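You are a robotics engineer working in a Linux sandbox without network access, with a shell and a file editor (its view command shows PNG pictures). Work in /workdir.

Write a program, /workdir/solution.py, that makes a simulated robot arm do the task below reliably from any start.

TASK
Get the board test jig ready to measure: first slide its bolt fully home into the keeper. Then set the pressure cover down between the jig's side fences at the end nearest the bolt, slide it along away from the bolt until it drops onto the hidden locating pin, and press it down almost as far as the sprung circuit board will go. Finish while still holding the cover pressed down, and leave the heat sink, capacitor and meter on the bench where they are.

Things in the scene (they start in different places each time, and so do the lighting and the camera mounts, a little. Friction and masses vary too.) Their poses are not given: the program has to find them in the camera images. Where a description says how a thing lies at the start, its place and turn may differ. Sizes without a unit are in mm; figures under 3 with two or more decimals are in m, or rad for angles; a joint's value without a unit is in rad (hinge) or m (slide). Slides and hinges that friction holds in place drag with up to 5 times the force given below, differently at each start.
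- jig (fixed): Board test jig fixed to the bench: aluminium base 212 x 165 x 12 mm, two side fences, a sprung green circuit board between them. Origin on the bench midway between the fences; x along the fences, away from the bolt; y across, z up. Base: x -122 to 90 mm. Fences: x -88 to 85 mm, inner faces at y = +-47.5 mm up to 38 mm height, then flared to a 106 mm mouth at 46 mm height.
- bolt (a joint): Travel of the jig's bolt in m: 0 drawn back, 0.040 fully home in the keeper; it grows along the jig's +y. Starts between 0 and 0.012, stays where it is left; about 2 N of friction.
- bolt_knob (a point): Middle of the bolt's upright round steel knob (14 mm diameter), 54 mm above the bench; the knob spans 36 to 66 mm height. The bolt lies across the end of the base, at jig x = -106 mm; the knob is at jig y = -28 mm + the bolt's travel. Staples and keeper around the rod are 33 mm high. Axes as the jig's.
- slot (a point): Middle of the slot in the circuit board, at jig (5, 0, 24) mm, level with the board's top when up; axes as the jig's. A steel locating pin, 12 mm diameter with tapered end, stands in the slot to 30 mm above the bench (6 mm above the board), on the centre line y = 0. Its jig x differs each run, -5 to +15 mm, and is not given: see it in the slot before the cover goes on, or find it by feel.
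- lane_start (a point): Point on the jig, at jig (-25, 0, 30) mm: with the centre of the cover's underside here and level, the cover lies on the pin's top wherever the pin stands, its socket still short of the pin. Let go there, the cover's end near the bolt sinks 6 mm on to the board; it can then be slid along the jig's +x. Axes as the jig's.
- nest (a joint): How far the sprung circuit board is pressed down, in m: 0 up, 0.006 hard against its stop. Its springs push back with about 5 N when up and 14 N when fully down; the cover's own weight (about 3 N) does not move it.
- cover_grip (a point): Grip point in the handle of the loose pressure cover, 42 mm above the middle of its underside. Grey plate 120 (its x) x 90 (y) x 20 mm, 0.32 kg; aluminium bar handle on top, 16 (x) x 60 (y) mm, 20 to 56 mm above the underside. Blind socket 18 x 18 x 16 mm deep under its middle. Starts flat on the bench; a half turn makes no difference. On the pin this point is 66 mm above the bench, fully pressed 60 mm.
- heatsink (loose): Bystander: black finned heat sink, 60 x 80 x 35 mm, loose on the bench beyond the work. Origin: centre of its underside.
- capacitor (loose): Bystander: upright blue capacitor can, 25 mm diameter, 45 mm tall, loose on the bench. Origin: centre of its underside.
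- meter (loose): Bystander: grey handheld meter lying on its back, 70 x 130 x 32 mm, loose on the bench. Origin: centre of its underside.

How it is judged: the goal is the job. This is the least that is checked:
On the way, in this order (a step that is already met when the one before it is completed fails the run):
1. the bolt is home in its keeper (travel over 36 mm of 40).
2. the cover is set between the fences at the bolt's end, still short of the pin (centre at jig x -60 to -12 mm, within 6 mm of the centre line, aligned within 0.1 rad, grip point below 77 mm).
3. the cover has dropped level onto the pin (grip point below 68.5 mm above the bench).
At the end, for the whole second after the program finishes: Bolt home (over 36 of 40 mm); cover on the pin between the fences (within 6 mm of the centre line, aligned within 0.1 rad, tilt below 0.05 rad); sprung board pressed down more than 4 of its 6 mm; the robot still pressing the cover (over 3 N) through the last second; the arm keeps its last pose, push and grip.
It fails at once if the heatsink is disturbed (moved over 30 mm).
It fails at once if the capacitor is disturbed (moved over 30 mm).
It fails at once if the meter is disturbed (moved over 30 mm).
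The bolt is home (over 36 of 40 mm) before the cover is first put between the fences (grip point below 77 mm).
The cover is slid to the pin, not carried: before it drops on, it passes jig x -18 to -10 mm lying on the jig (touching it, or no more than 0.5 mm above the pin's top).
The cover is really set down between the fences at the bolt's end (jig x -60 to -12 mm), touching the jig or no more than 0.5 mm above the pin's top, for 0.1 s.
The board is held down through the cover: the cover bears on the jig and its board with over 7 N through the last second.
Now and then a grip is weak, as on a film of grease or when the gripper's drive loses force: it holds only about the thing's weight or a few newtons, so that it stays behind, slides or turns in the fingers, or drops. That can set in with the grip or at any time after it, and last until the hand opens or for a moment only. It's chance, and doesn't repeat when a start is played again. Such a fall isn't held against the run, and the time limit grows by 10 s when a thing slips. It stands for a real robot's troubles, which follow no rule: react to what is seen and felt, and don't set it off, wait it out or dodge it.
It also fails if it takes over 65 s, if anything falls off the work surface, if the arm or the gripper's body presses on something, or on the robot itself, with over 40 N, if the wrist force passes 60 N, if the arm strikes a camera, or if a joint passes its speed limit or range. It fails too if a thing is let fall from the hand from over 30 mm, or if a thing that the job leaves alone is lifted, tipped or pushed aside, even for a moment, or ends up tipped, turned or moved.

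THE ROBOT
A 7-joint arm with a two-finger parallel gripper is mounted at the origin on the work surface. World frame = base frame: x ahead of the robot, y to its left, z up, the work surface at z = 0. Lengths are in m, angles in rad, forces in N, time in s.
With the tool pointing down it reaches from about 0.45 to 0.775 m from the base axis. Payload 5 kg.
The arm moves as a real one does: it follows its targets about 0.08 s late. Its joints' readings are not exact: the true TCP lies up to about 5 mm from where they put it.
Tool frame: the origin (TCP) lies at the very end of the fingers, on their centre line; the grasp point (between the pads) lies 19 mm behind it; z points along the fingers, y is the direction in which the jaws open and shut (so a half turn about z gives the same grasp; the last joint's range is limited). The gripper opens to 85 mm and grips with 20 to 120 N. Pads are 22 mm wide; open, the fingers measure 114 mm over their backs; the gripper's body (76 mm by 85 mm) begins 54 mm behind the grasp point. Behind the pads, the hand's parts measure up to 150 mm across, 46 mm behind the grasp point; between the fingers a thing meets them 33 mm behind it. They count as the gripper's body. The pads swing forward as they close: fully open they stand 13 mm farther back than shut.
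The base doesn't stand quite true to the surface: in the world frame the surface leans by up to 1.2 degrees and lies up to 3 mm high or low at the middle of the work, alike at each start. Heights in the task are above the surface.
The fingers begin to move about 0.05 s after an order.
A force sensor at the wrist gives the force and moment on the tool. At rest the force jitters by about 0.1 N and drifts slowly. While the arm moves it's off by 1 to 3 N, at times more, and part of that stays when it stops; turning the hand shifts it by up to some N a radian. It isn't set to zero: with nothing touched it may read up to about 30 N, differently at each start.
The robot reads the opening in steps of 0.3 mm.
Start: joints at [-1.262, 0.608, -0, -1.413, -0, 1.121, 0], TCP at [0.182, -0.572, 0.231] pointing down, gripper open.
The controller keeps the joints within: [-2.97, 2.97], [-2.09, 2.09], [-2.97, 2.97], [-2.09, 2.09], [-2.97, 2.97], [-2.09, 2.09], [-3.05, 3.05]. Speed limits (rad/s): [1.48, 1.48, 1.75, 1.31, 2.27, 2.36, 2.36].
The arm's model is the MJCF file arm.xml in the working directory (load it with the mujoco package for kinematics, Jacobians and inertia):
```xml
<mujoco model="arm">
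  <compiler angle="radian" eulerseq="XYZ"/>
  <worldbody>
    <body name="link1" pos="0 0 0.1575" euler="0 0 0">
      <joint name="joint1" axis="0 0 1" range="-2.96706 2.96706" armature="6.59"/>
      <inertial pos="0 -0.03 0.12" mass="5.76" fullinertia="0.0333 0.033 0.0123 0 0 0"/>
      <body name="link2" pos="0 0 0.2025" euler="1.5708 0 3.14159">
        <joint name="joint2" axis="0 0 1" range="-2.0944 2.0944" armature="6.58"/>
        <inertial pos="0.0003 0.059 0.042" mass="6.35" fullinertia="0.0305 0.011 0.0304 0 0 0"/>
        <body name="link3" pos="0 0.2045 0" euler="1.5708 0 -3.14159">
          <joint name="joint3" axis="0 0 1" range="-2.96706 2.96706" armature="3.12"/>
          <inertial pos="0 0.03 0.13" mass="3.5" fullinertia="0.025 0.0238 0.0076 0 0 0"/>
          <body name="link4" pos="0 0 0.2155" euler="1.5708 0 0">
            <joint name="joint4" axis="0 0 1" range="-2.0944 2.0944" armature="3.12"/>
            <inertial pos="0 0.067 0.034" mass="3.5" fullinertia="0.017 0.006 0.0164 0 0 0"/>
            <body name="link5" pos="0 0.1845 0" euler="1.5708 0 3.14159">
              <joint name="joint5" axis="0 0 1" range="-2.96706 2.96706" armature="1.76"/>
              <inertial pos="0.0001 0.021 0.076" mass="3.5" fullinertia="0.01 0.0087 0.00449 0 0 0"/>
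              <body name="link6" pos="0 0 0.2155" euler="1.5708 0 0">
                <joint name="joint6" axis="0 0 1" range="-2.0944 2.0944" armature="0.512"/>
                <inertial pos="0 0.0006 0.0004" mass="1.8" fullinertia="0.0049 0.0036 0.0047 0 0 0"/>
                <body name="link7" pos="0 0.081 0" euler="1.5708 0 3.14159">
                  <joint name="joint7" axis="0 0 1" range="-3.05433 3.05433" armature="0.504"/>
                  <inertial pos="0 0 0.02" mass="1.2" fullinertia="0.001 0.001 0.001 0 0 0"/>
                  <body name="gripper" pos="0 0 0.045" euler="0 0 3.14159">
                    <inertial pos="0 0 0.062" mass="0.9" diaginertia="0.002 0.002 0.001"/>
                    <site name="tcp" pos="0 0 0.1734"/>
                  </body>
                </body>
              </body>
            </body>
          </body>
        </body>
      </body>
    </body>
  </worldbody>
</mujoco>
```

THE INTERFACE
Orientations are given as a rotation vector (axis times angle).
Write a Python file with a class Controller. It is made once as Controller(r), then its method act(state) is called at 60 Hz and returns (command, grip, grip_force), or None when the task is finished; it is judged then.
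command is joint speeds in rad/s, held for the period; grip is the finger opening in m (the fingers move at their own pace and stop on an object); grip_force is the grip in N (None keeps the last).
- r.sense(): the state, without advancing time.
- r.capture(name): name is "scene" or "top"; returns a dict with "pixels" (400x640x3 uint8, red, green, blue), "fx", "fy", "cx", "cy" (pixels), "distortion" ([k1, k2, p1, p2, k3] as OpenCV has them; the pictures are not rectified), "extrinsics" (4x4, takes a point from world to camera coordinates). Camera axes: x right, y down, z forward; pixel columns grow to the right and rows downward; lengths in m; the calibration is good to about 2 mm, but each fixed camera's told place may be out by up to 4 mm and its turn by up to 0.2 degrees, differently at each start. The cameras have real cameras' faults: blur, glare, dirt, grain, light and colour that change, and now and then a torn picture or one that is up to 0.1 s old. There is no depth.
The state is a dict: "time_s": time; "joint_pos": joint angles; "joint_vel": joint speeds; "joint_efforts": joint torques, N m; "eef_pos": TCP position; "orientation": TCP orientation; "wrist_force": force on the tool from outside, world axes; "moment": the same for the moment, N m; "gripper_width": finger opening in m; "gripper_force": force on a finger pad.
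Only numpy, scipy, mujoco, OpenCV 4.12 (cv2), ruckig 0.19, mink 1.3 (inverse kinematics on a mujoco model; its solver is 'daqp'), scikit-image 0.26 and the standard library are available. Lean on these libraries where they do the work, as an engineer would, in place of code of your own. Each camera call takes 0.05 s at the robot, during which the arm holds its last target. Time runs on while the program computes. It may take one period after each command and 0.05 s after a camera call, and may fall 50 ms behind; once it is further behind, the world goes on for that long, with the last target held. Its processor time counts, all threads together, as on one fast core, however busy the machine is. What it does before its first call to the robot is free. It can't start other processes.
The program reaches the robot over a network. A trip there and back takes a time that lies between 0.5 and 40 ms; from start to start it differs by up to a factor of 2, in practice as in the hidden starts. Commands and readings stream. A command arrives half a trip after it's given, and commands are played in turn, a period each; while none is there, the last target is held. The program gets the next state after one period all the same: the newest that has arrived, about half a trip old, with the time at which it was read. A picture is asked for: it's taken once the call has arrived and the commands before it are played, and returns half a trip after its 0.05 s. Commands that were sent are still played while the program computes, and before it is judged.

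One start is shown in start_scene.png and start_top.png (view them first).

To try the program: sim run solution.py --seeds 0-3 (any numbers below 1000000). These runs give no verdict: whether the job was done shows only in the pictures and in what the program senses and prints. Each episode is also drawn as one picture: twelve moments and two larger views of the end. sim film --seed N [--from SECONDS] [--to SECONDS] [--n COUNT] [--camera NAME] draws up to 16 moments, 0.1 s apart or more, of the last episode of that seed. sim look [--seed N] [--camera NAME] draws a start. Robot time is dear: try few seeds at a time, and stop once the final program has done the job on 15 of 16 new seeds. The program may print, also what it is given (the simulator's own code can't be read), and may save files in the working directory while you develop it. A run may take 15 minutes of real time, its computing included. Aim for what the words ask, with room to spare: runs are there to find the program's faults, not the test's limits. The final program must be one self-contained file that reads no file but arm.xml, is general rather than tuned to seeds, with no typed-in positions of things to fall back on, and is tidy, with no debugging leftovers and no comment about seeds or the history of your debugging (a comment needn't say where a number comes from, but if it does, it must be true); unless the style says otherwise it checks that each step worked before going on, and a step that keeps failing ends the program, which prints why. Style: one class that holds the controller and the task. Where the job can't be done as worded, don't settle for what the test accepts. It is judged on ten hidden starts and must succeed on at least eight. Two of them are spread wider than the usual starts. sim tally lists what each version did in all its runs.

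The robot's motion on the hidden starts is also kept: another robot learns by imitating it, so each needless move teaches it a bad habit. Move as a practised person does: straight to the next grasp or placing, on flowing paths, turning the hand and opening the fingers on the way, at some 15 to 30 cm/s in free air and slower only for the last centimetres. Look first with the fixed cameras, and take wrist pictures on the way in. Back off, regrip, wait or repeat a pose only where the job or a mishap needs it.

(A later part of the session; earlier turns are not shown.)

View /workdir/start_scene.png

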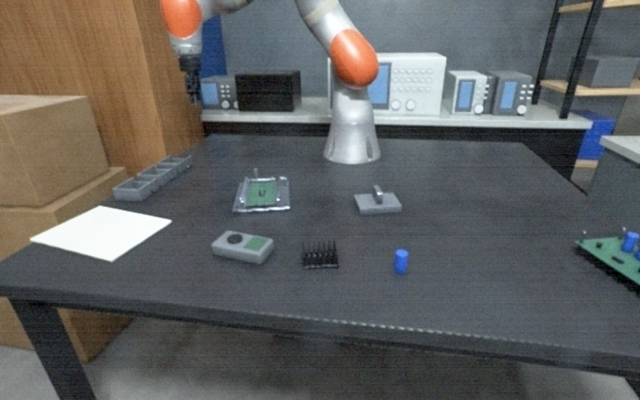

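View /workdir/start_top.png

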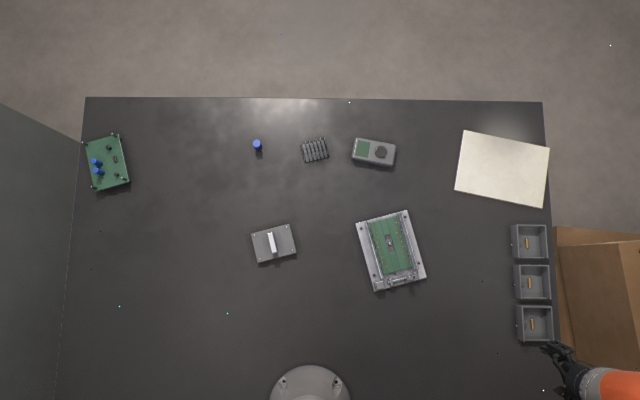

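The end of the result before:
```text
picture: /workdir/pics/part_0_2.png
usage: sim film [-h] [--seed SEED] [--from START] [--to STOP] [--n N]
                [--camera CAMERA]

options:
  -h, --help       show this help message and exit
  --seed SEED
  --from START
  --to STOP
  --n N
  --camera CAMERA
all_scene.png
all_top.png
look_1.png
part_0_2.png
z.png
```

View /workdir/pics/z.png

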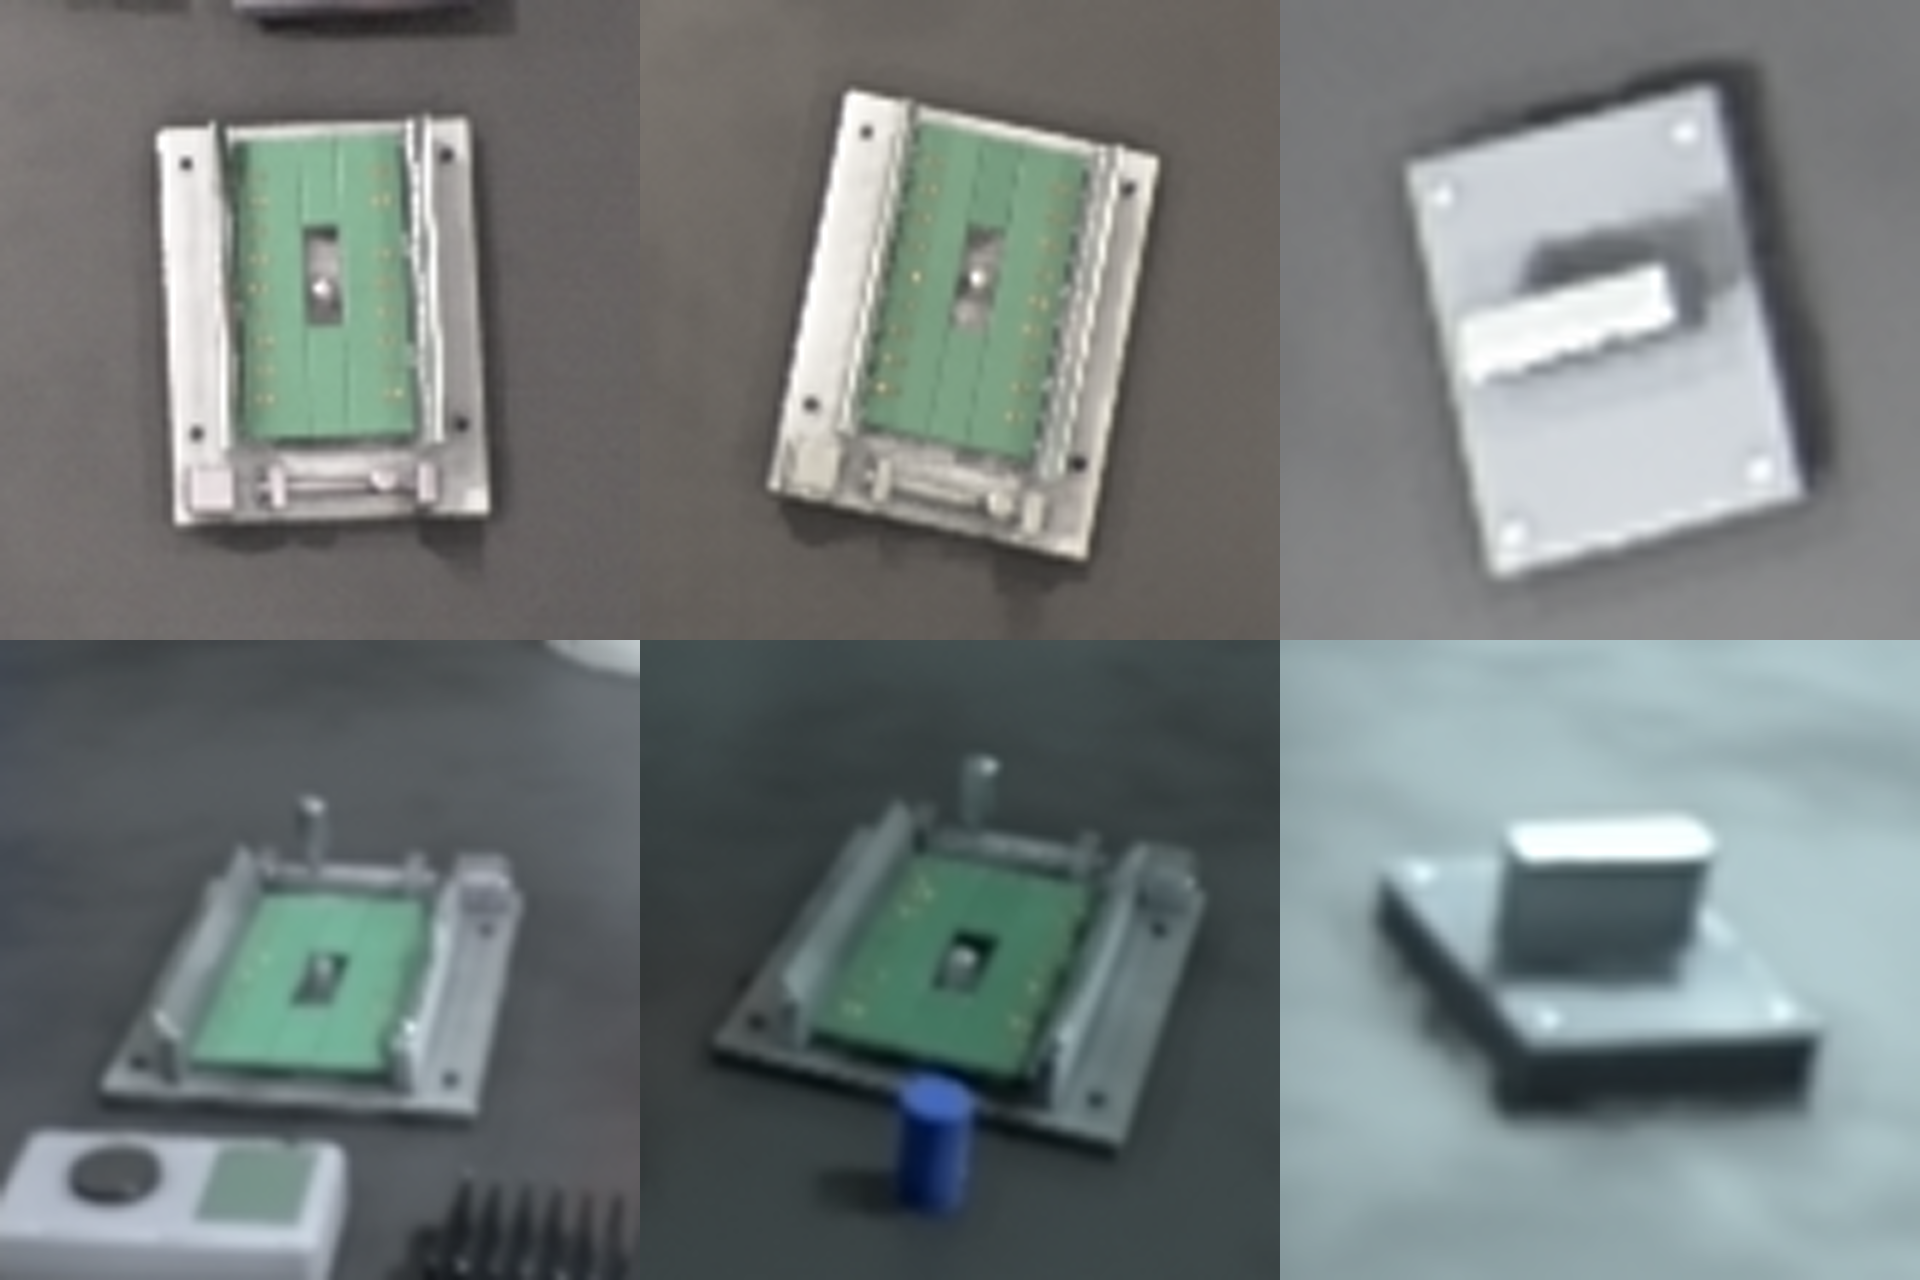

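```bash
cd /workdir; cat > vis.py <<'E'
import numpy as np, cv2
from scipy.spatial.transform import Rotation as Rot
from scipy.ndimage import gaussian_filter1d
cv2.setNumThreads(1)
def rect(x0,x1,y0,y1,z,ch,sign=0):
    c=[(x0,y0,z),(x1,y0,z),(x1,y1,z),(x0,y1,z)]
    return [(np.array(c[i])/1e3,np.array(c[(i+1)%4])/1e3,ch,sign) for i in range(4)]
JIG=rect(-122,90,-82.5,82.5,12,0)+rect(-80,80,-45,45,24,1,1)+rect(-20,30,-10,10,24,1,-1)
COVER=rect(-60,60,-45,45,20,0)+rect(-8,8,-30,30,56,0)
def view(shots):
    s=shots[0]
    im=np.median([x['pixels'] for x in shots],0).astype(np.float32) if len(shots)>2 else np.mean([x['pixels'] for x in shots],0).astype(np.float32)
    r,g,b=cv2.split(im)
    ch=[cv2.GaussianBlur((r+g+b)/3,(0,0),.6),cv2.GaussianBlur(g-(r+b)/2,(0,0),.8)]
    E=np.array(s['extrinsics'])
    return dict(ch=ch,E=E,f=np.array([s['fx'],s['fy']]),c=np.array([s['cx'],s['cy']]),d=np.array(s['distortion']),im=im,eye=-E[:3,:3].T@E[:3,3])
def project(v,P):
    p=P@v['E'][:3,:3].T+v['E'][:3,3]
    x,y=p[...,0]/p[...,2],p[...,1]/p[...,2]
    k1,k2,p1,p2,k3=v['d']; r=x*x+y*y; k=1+r*(k1+r*(k2+r*k3))
    return np.stack([x*k+2*p1*x*y+p2*(r+2*x*x),y*k+p1*(r+2*y*y)+2*p2*x*y],-1)*v['f']+v['c']
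def sample(im,uv):
    uv=uv.astype(np.float32)
    return cv2.remap(im,uv.reshape(-1,uv.shape[-2],2),None,cv2.INTER_LINEAR,borderMode=cv2.BORDER_REPLICATE).reshape(uv.shape[:-1]+im.shape[2:])
CELL=.003
def search(views,edges,yaws,count,z0=0):
    xs,ys=np.arange(.2,.96,CELL),np.arange(-.6,.6,CELL)
    X,Y=np.meshgrid(xs,ys,indexing='ij')
    maps={}
    for key in {(a[2],ch,s!=0) for a,b,ch,s in edges}:
        z,ch,signed=key; m=0
        for v in views:
            im=cv2.GaussianBlur(sample(v['ch'][ch],project(v,np.dstack([X,Y,X*0+z+z0]))),(0,0),.8)
            g=cv2.Sobel(im,-1,0,1)+1j*cv2.Sobel(im,-1,1,0)
            mag=np.abs(g); soft=mag**2+(3*np.median(mag[::4,::4])+2)**2
            m=m+(g/np.sqrt(soft) if signed else g*g/soft)
        maps[key]=m.astype(np.complex64)/len(views)
    pad=52; n0,n1=X.shape
    best=np.full((n0-2*pad,n1-2*pad),-9,np.float32); arg=np.zeros_like(best)
    for yaw in yaws:
        rot=np.exp(1j*yaw); tot=np.zeros_like(best); n=0
        for a,b,ch,s in edges:
            d=complex(*(b-a)[:2]); nrm=1j*d/abs(d)*rot
            m=maps[a[2],ch,s!=0]; w=np.conj(s*nrm if s else nrm**2)
            resp=m.real*np.float32(w.real)-m.imag*np.float32(w.imag)
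            k=int(np.clip(abs(d)/.012,1,8))
            for t in (np.arange(k)+.5)/k:
                p=(complex(*a[:2])+t*d)*rot/CELL
                i,j=pad+round(p.real),pad+round(p.imag)
                tot+=resp[i:i+best.shape[0],j:j+best.shape[1]]; n+=1
        tot/=n
        arg[tot>best]=yaw; np.maximum(best,tot,out=best)
    out=[]
    for _ in range(count):
        i,j=np.unravel_index(best.argmax(),best.shape)
        out.append((np.array([xs[i+pad],ys[j+pad],z0,0,0,arg[i,j]]),best[i,j]))
        best[max(i-10,0):i+11,max(j-10,0):j+11]=-9
    return out
def place(p,P): return Rot.from_euler('ZYX',p[[5,4,3]]).apply(P.reshape(-1,3)).reshape(P.shape)+p[:3]
def pieces(edges):
    pts,ch,sg,ids=[],[],[],[]
    for e,(a,b,c,s) in enumerate(edges):
        L=np.linalg.norm(b-a); n=max(1,round(L/.035)); m=min(.004/L,.3)
        t=np.linspace(m,1-m,n*8).reshape(n,8,1)
        pts+=list(a+t*(b-a)); ch+=[c]*n; sg+=[s]*n; ids+=[e]*n
    return np.array(pts),np.array(ch),np.array(sg),np.array(ids)
def measure(v,uv,ch,sg,reach):
    t=uv[:,-1]-uv[:,0]; t/=np.linalg.norm(t,axis=1)[:,None]
    n=np.c_[t[:,1],-t[:,0]]
    off=np.arange(-reach-.5,reach+.51,.25)
    g=uv[:,:,None]+n[:,None,None]*off[:,None]
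    prof=np.where(ch[:,None]==0,sample(v['ch'][0],g).mean(1),sample(v['ch'][1],g).mean(1))
    d=(prof[:,4:]-prof[:,:-4]); off=off[2:-2]
    d=np.where(sg[:,None]==0,np.abs(d),d*sg[:,None])
    pk=(d[:,1:-1]>=d[:,:-2])&(d[:,1:-1]>d[:,2:])
    k=(np.where(pk,d[:,1:-1],0)*np.exp(-.5*(off[1:-1]/reach*1.5)**2)).argmax(1)+1
    i=np.arange(len(k)); a,b,c=d[i,k-1],d[i,k],d[i,k+1]
    ok=pk[i,k-1]&(b>0)
    sub=np.where(ok,.125*(c-a)/np.maximum(2*b-a-c,1e-6),0)
    return n,off[k]+sub,ok*b*b/(b*b+16)
def refine(views,edges,p0,sig=(.05,.05,.004,.01,.01,.3),shift=1.0):
    P,ch,sg,ids=pieces(edges); mid=P.mean(1)
    x=np.r_[p0,np.zeros(2*len(views))]; x0=x.copy()
    W=1/np.r_[sig,[shift]*2*len(views)]
    for reach in (3,3,2,2,1.5,1.5):
        A,B,info=[np.diag(W)],[W*(x0-x)],[]
        Pw=place(x[:6],P); M=np.array([place(x[:6]+d,mid) for d in np.vstack([np.zeros(6),np.eye(6)*1e-5])])
        for k,v in enumerate(views):
            n,e,w=measure(v,project(v,Pw)+x[6+2*k:8+2*k],ch,sg,reach)
            u=project(v,M); J=np.zeros((len(e),len(x)))
            J[:,:6]=np.einsum('kij,ij->ik',(u[1:]-u[0])/1e-5,n); J[:,6+2*k:8+2*k]=n
            w=w/(1+(e/(.3*reach))**2)
            A.append(J*np.sqrt(w)[:,None]/.4); B.append(e*np.sqrt(w)/.4); info.append((e,w))
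        x+=np.linalg.lstsq(np.vstack(A),np.concatenate(B),rcond=None)[0]
    return x,[w.mean() for e,w in info],info,ids
E
cat > t1.py <<'E'
from vis import *
import pickle,glob,time
np.set_printoptions(precision=3,suppress=True,linewidth=170)
D=[pickle.load(open(f,'rb')) for f in sorted(glob.glob('data/c_*'))]
R=[];res={};tiles=[]
for i,d in enumerate(D):
    t=time.time();V=[view(d['top']),view(d['scene'])]
    j=search(V,JIG,np.radians(np.arange(-180,180,5)),2); c=search(V,COVER,np.radians(np.arange(-90,90,5)),3); t1=time.time()
    out=[];row=[]
    for nm,E,cand in (('jig',JIG,j),('cov',COVER,c)):
        x,q,info,ids=refine(V,E,cand[0][0]); out.append(x)
        print(i,nm,np.array([s for p,s in cand]),x,np.array(q),'%.2f %.2f'%(t1-t,time.time()-t1))
        for k in (0,1):
            res.setdefault((nm,k),[]).append([np.average(info[k][0][ids==e],weights=info[k][1][ids==e]+1e-6) for e in range(len(E))])
    R.append(out)
for k,v in res.items(): print(k,np.median(v,0),np.std(v,0),sep='\n')
pickle.dump(R,open('R.pkl','wb'))
rows=[]
for k in (0,1):
  row=[]
  for z in (.012,.024,.066):
    acc=0
    Y,X=np.meshgrid(np.arange(.1,-.1,-1/3000),np.arange(.11,-.14,-1/3000))
    for d,(x,_) in zip(D,R):
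        v=view(d[('top','scene')[k]]); acc=acc+sample(v['im'],project(v,place(x[:6],np.dstack([X,Y,X*0+z])))+x[6+2*k:8+2*k])
    im=(acc/len(D)).astype(np.uint8)[...,::-1].copy()
    for a in range(0,750,30): im[a,::6]=(0,0,255)
    for a in range(0,600,30): im[::6,a]=(0,0,255)
    row.append(im)
  rows.append(np.hstack(row))
cv2.imwrite('pics/z.png',np.vstack(rows))
E
python t1.py
```

View /workdir/pics/z.png

```text
0 jig [0.851 0.555] [ 0.5    0.2    0.006 -0.01   0.011 -0.341 -0.154  0.8   -0.466 -0.346] [0.644 0.49 ] 0.28 0.01
0 cov [0.671 0.39  0.371] [ 0.629 -0.081  0.004 -0.005  0.008 -0.39   0.139  0.103  0.166 -0.626] [0.915 0.511] 0.28 0.02
1 jig [0.788 0.453] [ 0.59  -0.076 -0.002  0.002  0.001  0.312 -1.719  0.14  -1.035  0.226] [0.747 0.386] 0.26 0.01
1 cov [0.615 0.398 0.384] [ 0.492  0.331 -0.003  0.006  0.01   0.238 -1.1    0.572 -1.105  0.927] [0.804 0.463] 0.26 0.01
2 jig [0.869 0.527] [ 0.615 -0.124 -0.001 -0.001  0.025  0.055  0.486  0.63   0.675  0.177] [0.73  0.531] 0.26 0.01
2 cov [0.813 0.531 0.467] [ 0.444  0.192 -0.    -0.008  0.01  -0.972  0.098  0.497  0.049  0.143] [0.895 0.584] 0.26 0.01
3 jig [0.824 0.415] [ 0.538 -0.252  0.     0.001  0.024 -0.157 -0.126  0.641  0.196 -0.202] [0.733 0.395] 0.26 0.01
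3 cov [0.782 0.462 0.36 ] [ 0.641  0.082 -0.001 -0.005  0.012 -0.641  0.107  0.77   0.018  0.2  ] [0.89  0.563] 0.26 0.01
4 jig [0.875 0.462] [ 0.633  0.275  0.    -0.007  0.012 -0.295  0.534  1.64  -0.222 -0.378] [0.793 0.437] 0.26 0.01
4 cov [0.744 0.395 0.395] [ 0.54  -0.25  -0.    -0.006 -0.008 -0.311 -0.255  0.051 -0.413  0.149] [0.87  0.546] 0.26 0.01
5 jig [0.848 0.523] [ 0.662  0.194 -0.001  0.001  0.012 -0.288  0.004  0.559  0.23   0.515] [0.662 0.524] 0.26 0.01
5 cov [0.781 0.499 0.427] [ 0.491 -0.239  0.001  0.002  0.012  0.608  0.622  0.208  0.564  0.242] [0.817 0.616] 0.26 0.01
6 jig [0.868 0.584] [ 0.504 -0.251  0.    -0.008 -0.006 -0.187  0.125  0.027 -0.031  0.463] [0.775 0.403] 0.25 0.01
6 cov [0.786 0.52  0.457] [ 0.612  0.214 -0.001  0.003  0.003  0.29   0.744  0.677  0.557  0.184] [0.92  0.568] 0.25 0.01
7 jig [0.802 0.53 ] [ 0.56   0.247 -0.    -0.001  0.018 -0.084  0.437  1.713  0.004  0.437] [0.792 0.339] 0.25 0.01
7 cov [0.834 0.375 0.362] [ 0.585 -0.137 -0.    -0.012 -0.001 -1.273  0.077  0.501  0.002  0.201] [0.927 0.639] 0.25 0.01
8 jig [0.796 0.524] [ 0.621  0.303  0.002  0.015  0.008  0.198 -0.249  0.557 -0.129 -0.811] [0.66  0.127] 0.25 0.01
8 cov [0.795 0.46  0.445] [ 0.624 -0.193 -0.002  0.005  0.008  0.543  0.516  0.749  0.383  0.638] [0.841 0.449] 0.25 0.01
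9 jig [0.852 0.567] [ 0.616 -0.131  0.002  0.004  0.017  0.19   0.281  0.218  0.428  0.382] [0.699 0.589] 0.26 0.01
9 cov [0.803 0.418 0.38 ] [ 0.701  0.054  0.001 -0.006  0.011 -0.573  0.683  0.728  0.437 -0.048] [0.608 0.569] 0.26 0.01
10 jig [0.784 0.447] [ 0.538  0.083 -0.    -0.002  0.026 -0.331 -0.363  1.101  0.033  0.241] [0.588 0.352] 0.25 0.01
10 cov [0.757 0.353 0.336] [ 0.644 -0.217 -0.    -0.008  0.005 -0.675 -0.182  0.913 -0.264  0.162] [0.799 0.442] 0.25 0.01
11 jig [0.847 0.507] [ 0.542  0.231  0.    -0.006  0.013 -0.247  0.755  1.268  0.343  0.731] [0.752 0.613] 0.25 0.01
11 cov [0.747 0.476 0.453] [ 0.537 -0.162 -0.001  0.01   0.008  1.357  0.768  0.425  0.674  0.269] [0.916 0.491] 0.25 0.01
12 jig [0.832 0.486] [ 0.632 -0.265 -0.001 -0.001 -0.016 -0.221  0.613 -0.793  0.468  0.814] [0.583 0.394] 0.25 0.01
12 cov [0.679 0.428 0.405] [ 0.498  0.288 -0.002 -0.005  0.011  0.789  0.459  0.447  0.172  0.735] [0.775 0.566] 0.25 0.01
13 jig [0.865 0.578] [ 0.571 -0.07   0.001 -0.013  0.018 -0.168  0.123  0.917  0.025 -0.245] [0.707 0.487] 0.26 0.01
13 cov [0.822 0.442 0.4  ] [ 0.709  0.116 -0.001  0.006  0.01   0.732  0.071  0.665 -0.081 -0.043] [0.891 0.514] 0.26 0.01
('jig', 0)
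[-0.101 -0.06  -0.055 -0.08   0.258  0.1    0.182  0.089 -0.001 -0.621 -0.004 -0.632]
[0.171 0.065 0.099 0.123 0.221 0.163 0.196 0.24  0.114 0.215 0.154 0.089]
('jig', 1)
[-0.017 -0.117 -0.047 -0.081  0.021 -0.137  0.082 -0.154 -0.248 -0.308  0.176 -0.283]
[0.457 0.221 0.277 0.214 0.52  0.549 0.869 0.567 0.52  0.645 0.511 0.468]
('cov', 0)
[-0.135 -0.143 -0.102 -0.157  0.044 -0.115 -0.051 -0.169]
[0.122 0.097 0.094 0.122 0.103 0.233 0.467 0.185]
('cov', 1)
[-0.253 -0.201 -0.241 -0.333 -0.349 -0.788 -0.675 -0.226]
[0.397 0.145 0.249 0.35  0.523 0.402 0.48  0.579]
```

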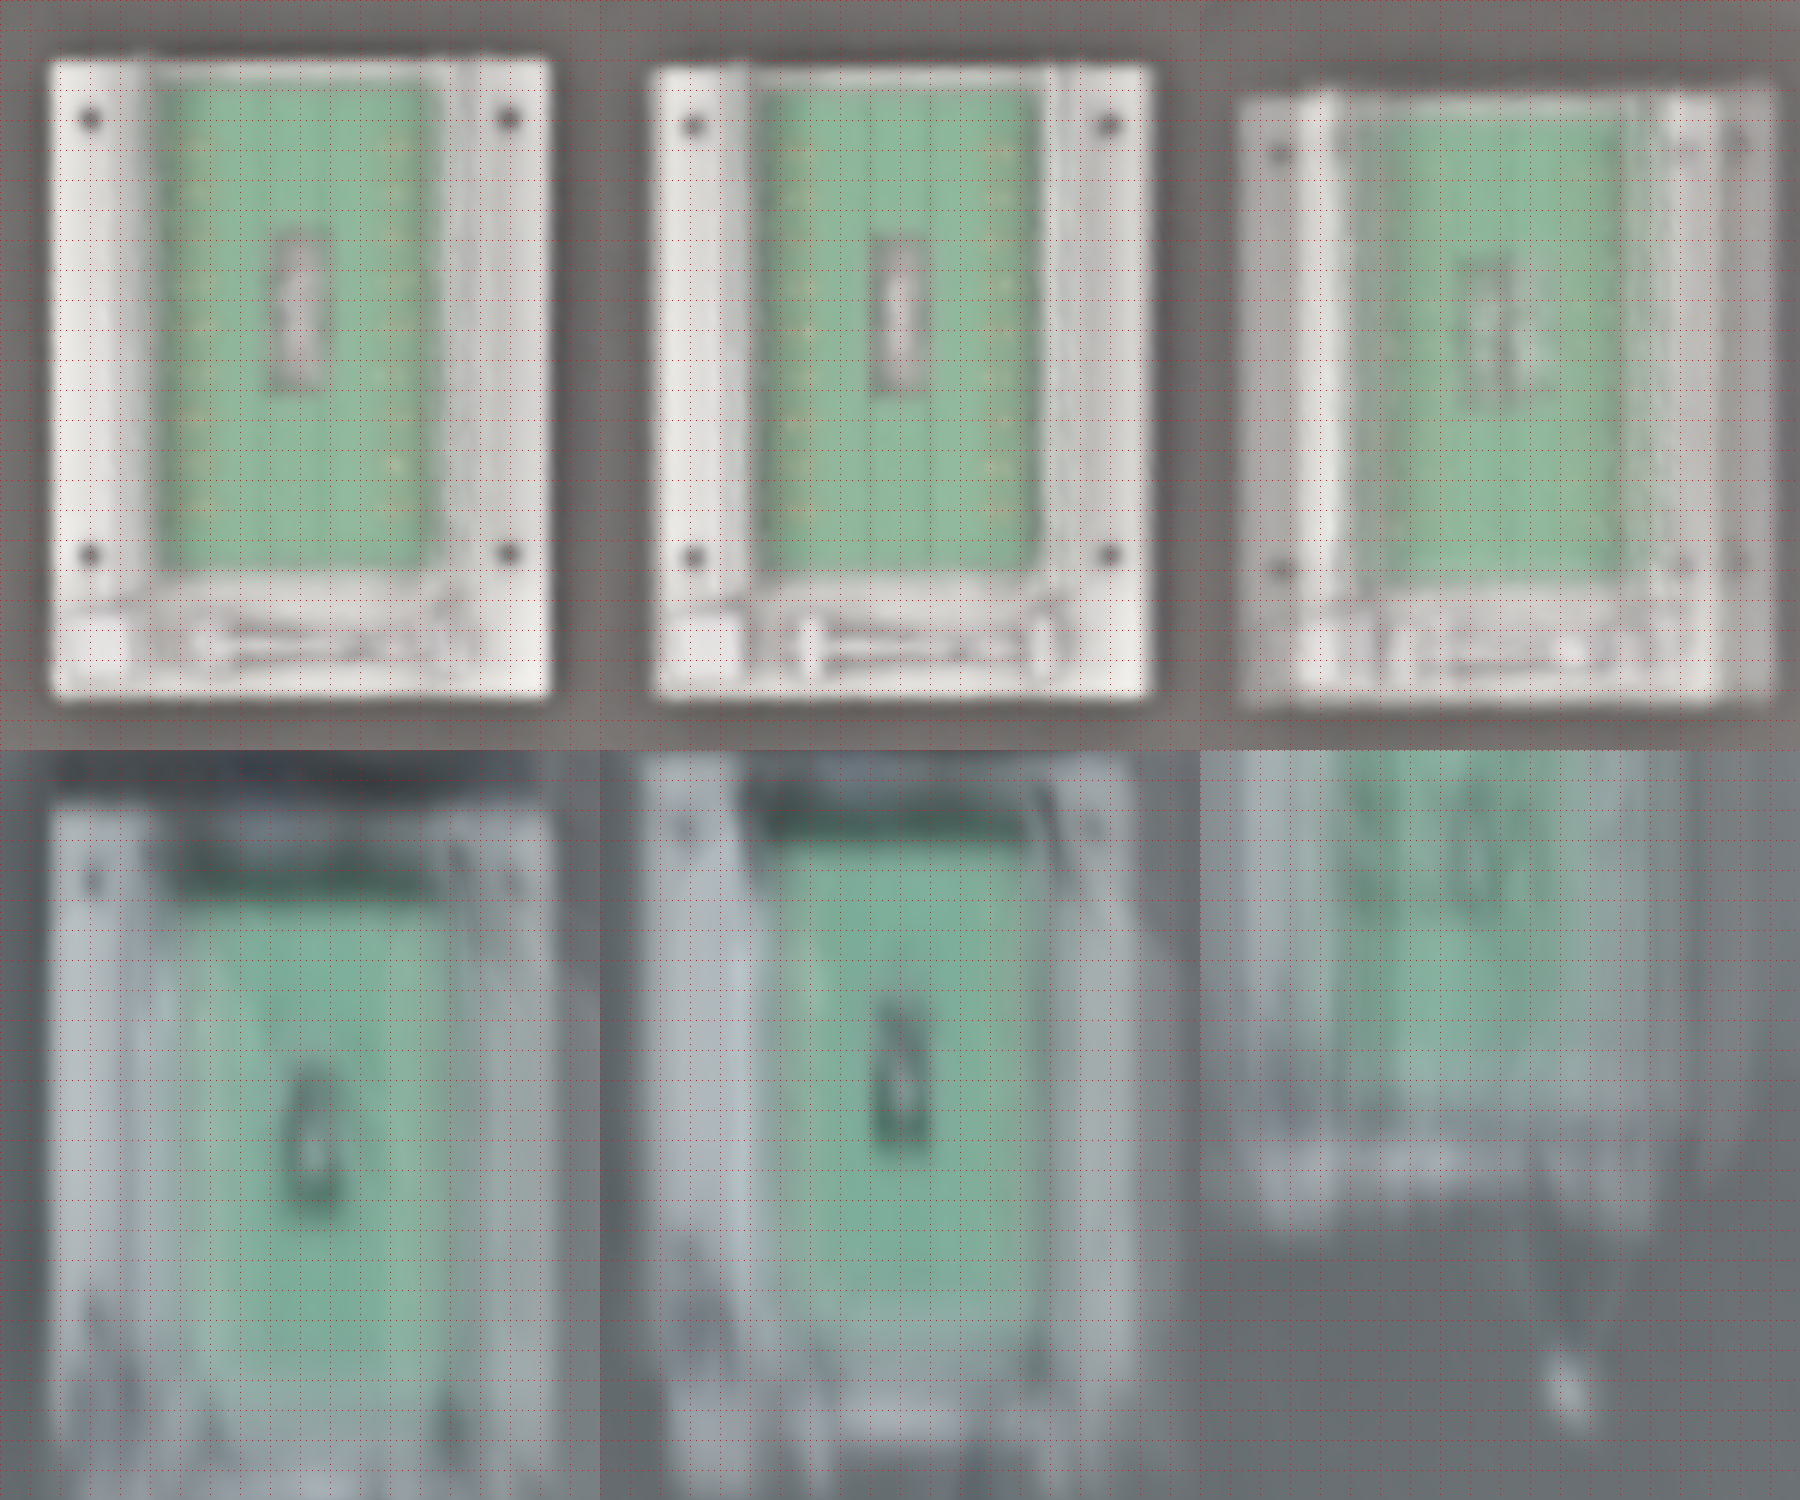

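```bash
cd /workdir; sed -i 's/rect(-80,80,-45,45,24,1,1)+rect(-20,30/rect(-80,80,-46,46,24,1,1)+rect(-22,32/' vis.py
cat > body.py <<'E'
import mujoco, mink, pickle, time
DT=1/60
class Controller:
    def __init__(s,r):
        s.r=r; s.model=mujoco.MjModel.from_xml_path('arm.xml'); s.cfg=mink.Configuration(s.model)
        s.task=mink.FrameTask('tcp','site',1.,.5); s.post=mink.PostureTask(s.model,1e-3)
        s.st=r.sense(); s.cfg.update(s.st['joint_pos']); s.post.set_target(s.st['joint_pos'])
        y=Rot.from_rotvec(s.st['orientation']).apply([0,1,0])
        s.pose=np.r_[s.st['eef_pos'],np.arctan2(y[1],y[0])%(2*np.pi)-2*np.pi]
        s.grip,s.gf=.085,40; s.log=[]; s.ph=''; s.g=s.run(); s.zero=np.zeros(6)
    def act(s,st):
        s.st=st
        try: next(s.g)
        except StopIteration:
            pickle.dump(dict(log=s.log,jig=s.jig,cov=s.cov),open('data/l_%d.pkl'%time.time_ns(),'wb')); return None
        c,n=np.cos(s.pose[3]),np.sin(s.pose[3])
        R=np.array([[-n,c,0],[c,n,0],[0,0,-1]])
        s.task.set_target(mink.SE3.from_rotation_and_translation(mink.SO3.from_matrix(R),s.pose[:3]))
        v=mink.solve_ik(s.cfg,[s.task,s.post],DT,'daqp',1e-6); s.cfg.integrate_inplace(v,DT)
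        s.log.append(dict(st,ph=s.ph,pose=s.pose.copy(),q=s.cfg.q.copy(),zero=s.zero.copy(),grip=s.grip))
        return v,s.grip,s.gf
    def raw(s): return np.r_[s.st['wrist_force'],s.st['moment']]
    def F(s): return (s.raw()-s.zero)[:3]
    def wait(s,t):
        a=[]
        for _ in range(round(t/DT)):
            yield; a.append(s.raw())
        return np.mean(a[-5:],0)
    def travel(s,legs,stop=None):
        p=s.pose; pts=[p]*24
        for g,v in legs:
            g=np.array(g); T=max(np.linalg.norm(g[:3]-p[:3])/v,abs(g[3]-p[3])/1.5)
            pts+=list(np.linspace(p,g,int(T/DT)+2)[1:]); p=g
        pts=np.array(pts+[p]*24); w=np.hanning(27)[1:-1]; w/=w.sum()
        for p in np.array([np.convolve(c,w,'valid') for c in pts.T]).T:
            s.pose=p.copy(); yield
            if stop and stop(): return True
    def push(s,d,v,f,L):
        for _ in range(int(L/v/DT)):
            s.pose[:3]+=d*v*DT; yield
            if -s.F()@d>f: return True
    def run(s):
        V=[view([s.r.capture(n) for _ in range(3)]) for n in ('top','scene')]
        s.jig=j=refine(V,JIG,search(V,JIG,np.radians(np.arange(-90,90,5)),1)[0][0])[0][:6]
        s.cov=c=refine(V,COVER,search(V,COVER,np.radians(np.arange(-90,90,5)),1)[0][0])[0][:6]
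        j[2:5]=0;c[2:5]=0
        ex=np.array([np.cos(j[5]),np.sin(j[5]),0]); ey=np.array([-ex[1],ex[0],0]); ez=np.array([0,0,1.])
        J=lambda x,y,z,a: np.r_[place(j,np.array([x,y,z])),a]
        a=j[5]-np.pi/2
        k=J(-.106,-.022,.095,a); p=s.pose; s.grip=.048; s.ph='go'
        th=np.linspace(np.arctan2(p[1],p[0]),np.arctan2(k[1],k[0]),9); rr=np.linspace(np.hypot(*p[:2]),np.hypot(*k[:2]),9)
        L=np.linspace(p,k,9); L[:,0]=rr*np.cos(th); L[:,1]=rr*np.sin(th)
        yield from s.travel([(g,.28) for g in L[1:]]+[(J(-.106,-.022,.05,a),.1)])
        s.ph='close'; s.zero=yield from s.wait(.2); s.grip=0
        yield from s.push(ey,.012,15,.006)
        s.ph='bolt'
        yield from s.push(ey,.03,15,.018)
        yield from s.push(ey,.008,18,.03)
        s.ph='bolthold'; yield from s.wait(.4)
        s.ph='open'; s.grip=.045; yield from s.wait(.4)
        b=c[5]-np.pi; 
        b=min((c[5]+n*np.pi for n in range(-2,3)),key=lambda b:abs(b-a))
        s.ph='tocover'
        yield from s.travel([(s.pose+[0,0,.05,0],.2),([c[0],c[1],.09,b],.28),([c[0],c[1],.035,b],.12)])
        s.zero=yield from s.wait(.2); s.ph='touch'
        yield from s.push(-ez,.01,5,.03)
        yield from s.wait(.3)
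        yield from s.travel([(s.pose+[0,0,.005,0],.05)])
        s.ph='grasp'; s.grip=0; s.gf=60; yield from s.wait(.7)
        a=min((j[5]+n*np.pi for n in range(-2,3)),key=lambda a:abs(b-a))
        s.ph='carry'
        yield from s.travel([(s.pose+[0,0,.08,0],.2),(J(-.026,0,.1,a),.25),(J(-.026,0,.075,a),.08)])
        s.zero=yield from s.wait(.2); s.ph='down'
        yield from s.push(-ez,.012,4,.04)
        yield from s.wait(.3)
        s.ph='slide'; z0=s.pose[2]
        for _ in range(400):
            f=s.F(); s.pose[:3]+=DT*(ex*.015*np.clip(1+f@ex/10,-1,1)+ez*np.clip((f[2]-5)*.0006,-.01,.01)+ey*.0004*(f@ey)); yield
            if s.pose[2]<z0-.003: break
        s.ph='press'
        yield from s.push(-ez,.006,22,.02)
        s.ph='end'; yield from s.wait(.5)
E
cat vis.py body.py > exp.py; sim run exp.py --seeds 2-3
cat > pl.py <<'E'
import pickle,glob,sys,numpy as np,cv2
from scipy.spatial.transform import Rotation as Rot
f=sorted(glob.glob('data/l_*'))[int(sys.argv[1])]; d=pickle.load(open(f,'rb')); L=d['log']; j=d['jig']
if len(sys.argv)>2: L=[l for l in L if float(sys.argv[2])<=l['time_s']<=float(sys.argv[3])]
R=Rot.from_euler('z',j[5]).inv(); g=lambda k:np.array([l[k] for l in L]); t=g('time_s')
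P=R.apply(g('eef_pos')-j[:3])*1e3; C=R.apply(g('pose')[:,:3]-j[:3])*1e3
F=R.apply(g('wrist_force')-g('zero')[:,:3]); M=R.apply(g('moment')-g('zero')[:,3:])
rows=[('x',np.c_[P[:,0],C[:,0]]),('y',np.c_[P[:,1],C[:,1]]),('z',np.c_[P[:,2],C[:,2]]),('F',F),('M',M),('w,gf',np.c_[g('gripper_width')*1e3,g('gripper_force')])]
W,H=1800,210; im=np.full((H*len(rows)+30,W+70,3),255,np.uint8); X=(60+(t-t[0])/(t[-1]-t[0])*W).astype(int)
for i,(n,a) in enumerate(rows):
    lo,hi=a.min(),a.max()+1e-6; Y=lambda v:(i*H+H-10-(v-lo)/(hi-lo)*(H-20))
    for v in np.linspace(lo,hi,6):
        cv2.line(im,(60,int(Y(v))),(W+60,int(Y(v))),(225,)*3); cv2.putText(im,'%.2f'%v,(0,int(Y(v))+4),0,.42,(0,0,0))
    for c,col in zip(a.T,[(0,0,255),(0,160,0),(255,0,0)]): cv2.polylines(im,[np.c_[X,Y(c)].astype(np.int32)],False,col,1,cv2.LINE_AA)
    cv2.putText(im,n,(70,i*H+25),0,.6,(0,0,0))
for k in range(1,len(L)):
    if L[k]['ph']!=L[k-1]['ph']: cv2.line(im,(X[k],0),(X[k],H*6),(150,)*3); cv2.putText(im,L[k]['ph'],(X[k],12+12*(k%4)),0,.45,(0,0,0))
for v in np.linspace(t[0],t[-1],16): cv2.putText(im,'%.2f'%v,(int(45+(v-t[0])/(t[-1]-t[0])*W),H*6+20),0,.45,(0,0,0))
cv2.imwrite('pics/p%s.png'%(sys.argv[4] if len(sys.argv)>4 else ''),im)
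E
python pl.py -2; ls pics
```

View /workdir/pics/p.png

```text
seed 2: ran (22.97 s, 0.17 s of it while the program computed)
  peaks (forces smoothed over 0.04 s; joint_speed as a share of its limit): {'wrist_N': 32.28, 'joint_speed': 0.4}
seed 3: ran (27.52 s, 0.17 s of it while the program computed)
  peaks (forces smoothed over 0.04 s; joint_speed as a share of its limit): {'wrist_N': 38.19, 'joint_speed': 0.49}
seed 2 drawn, picture: /workdir/pics/film_16_2.png
seed 3 drawn, picture: /workdir/pics/film_16_3.png
2 run
all_scene.png
all_top.png
film_16_2.png
film_16_3.png
look_1.png
p.png
part_0_2.png
z.png
```

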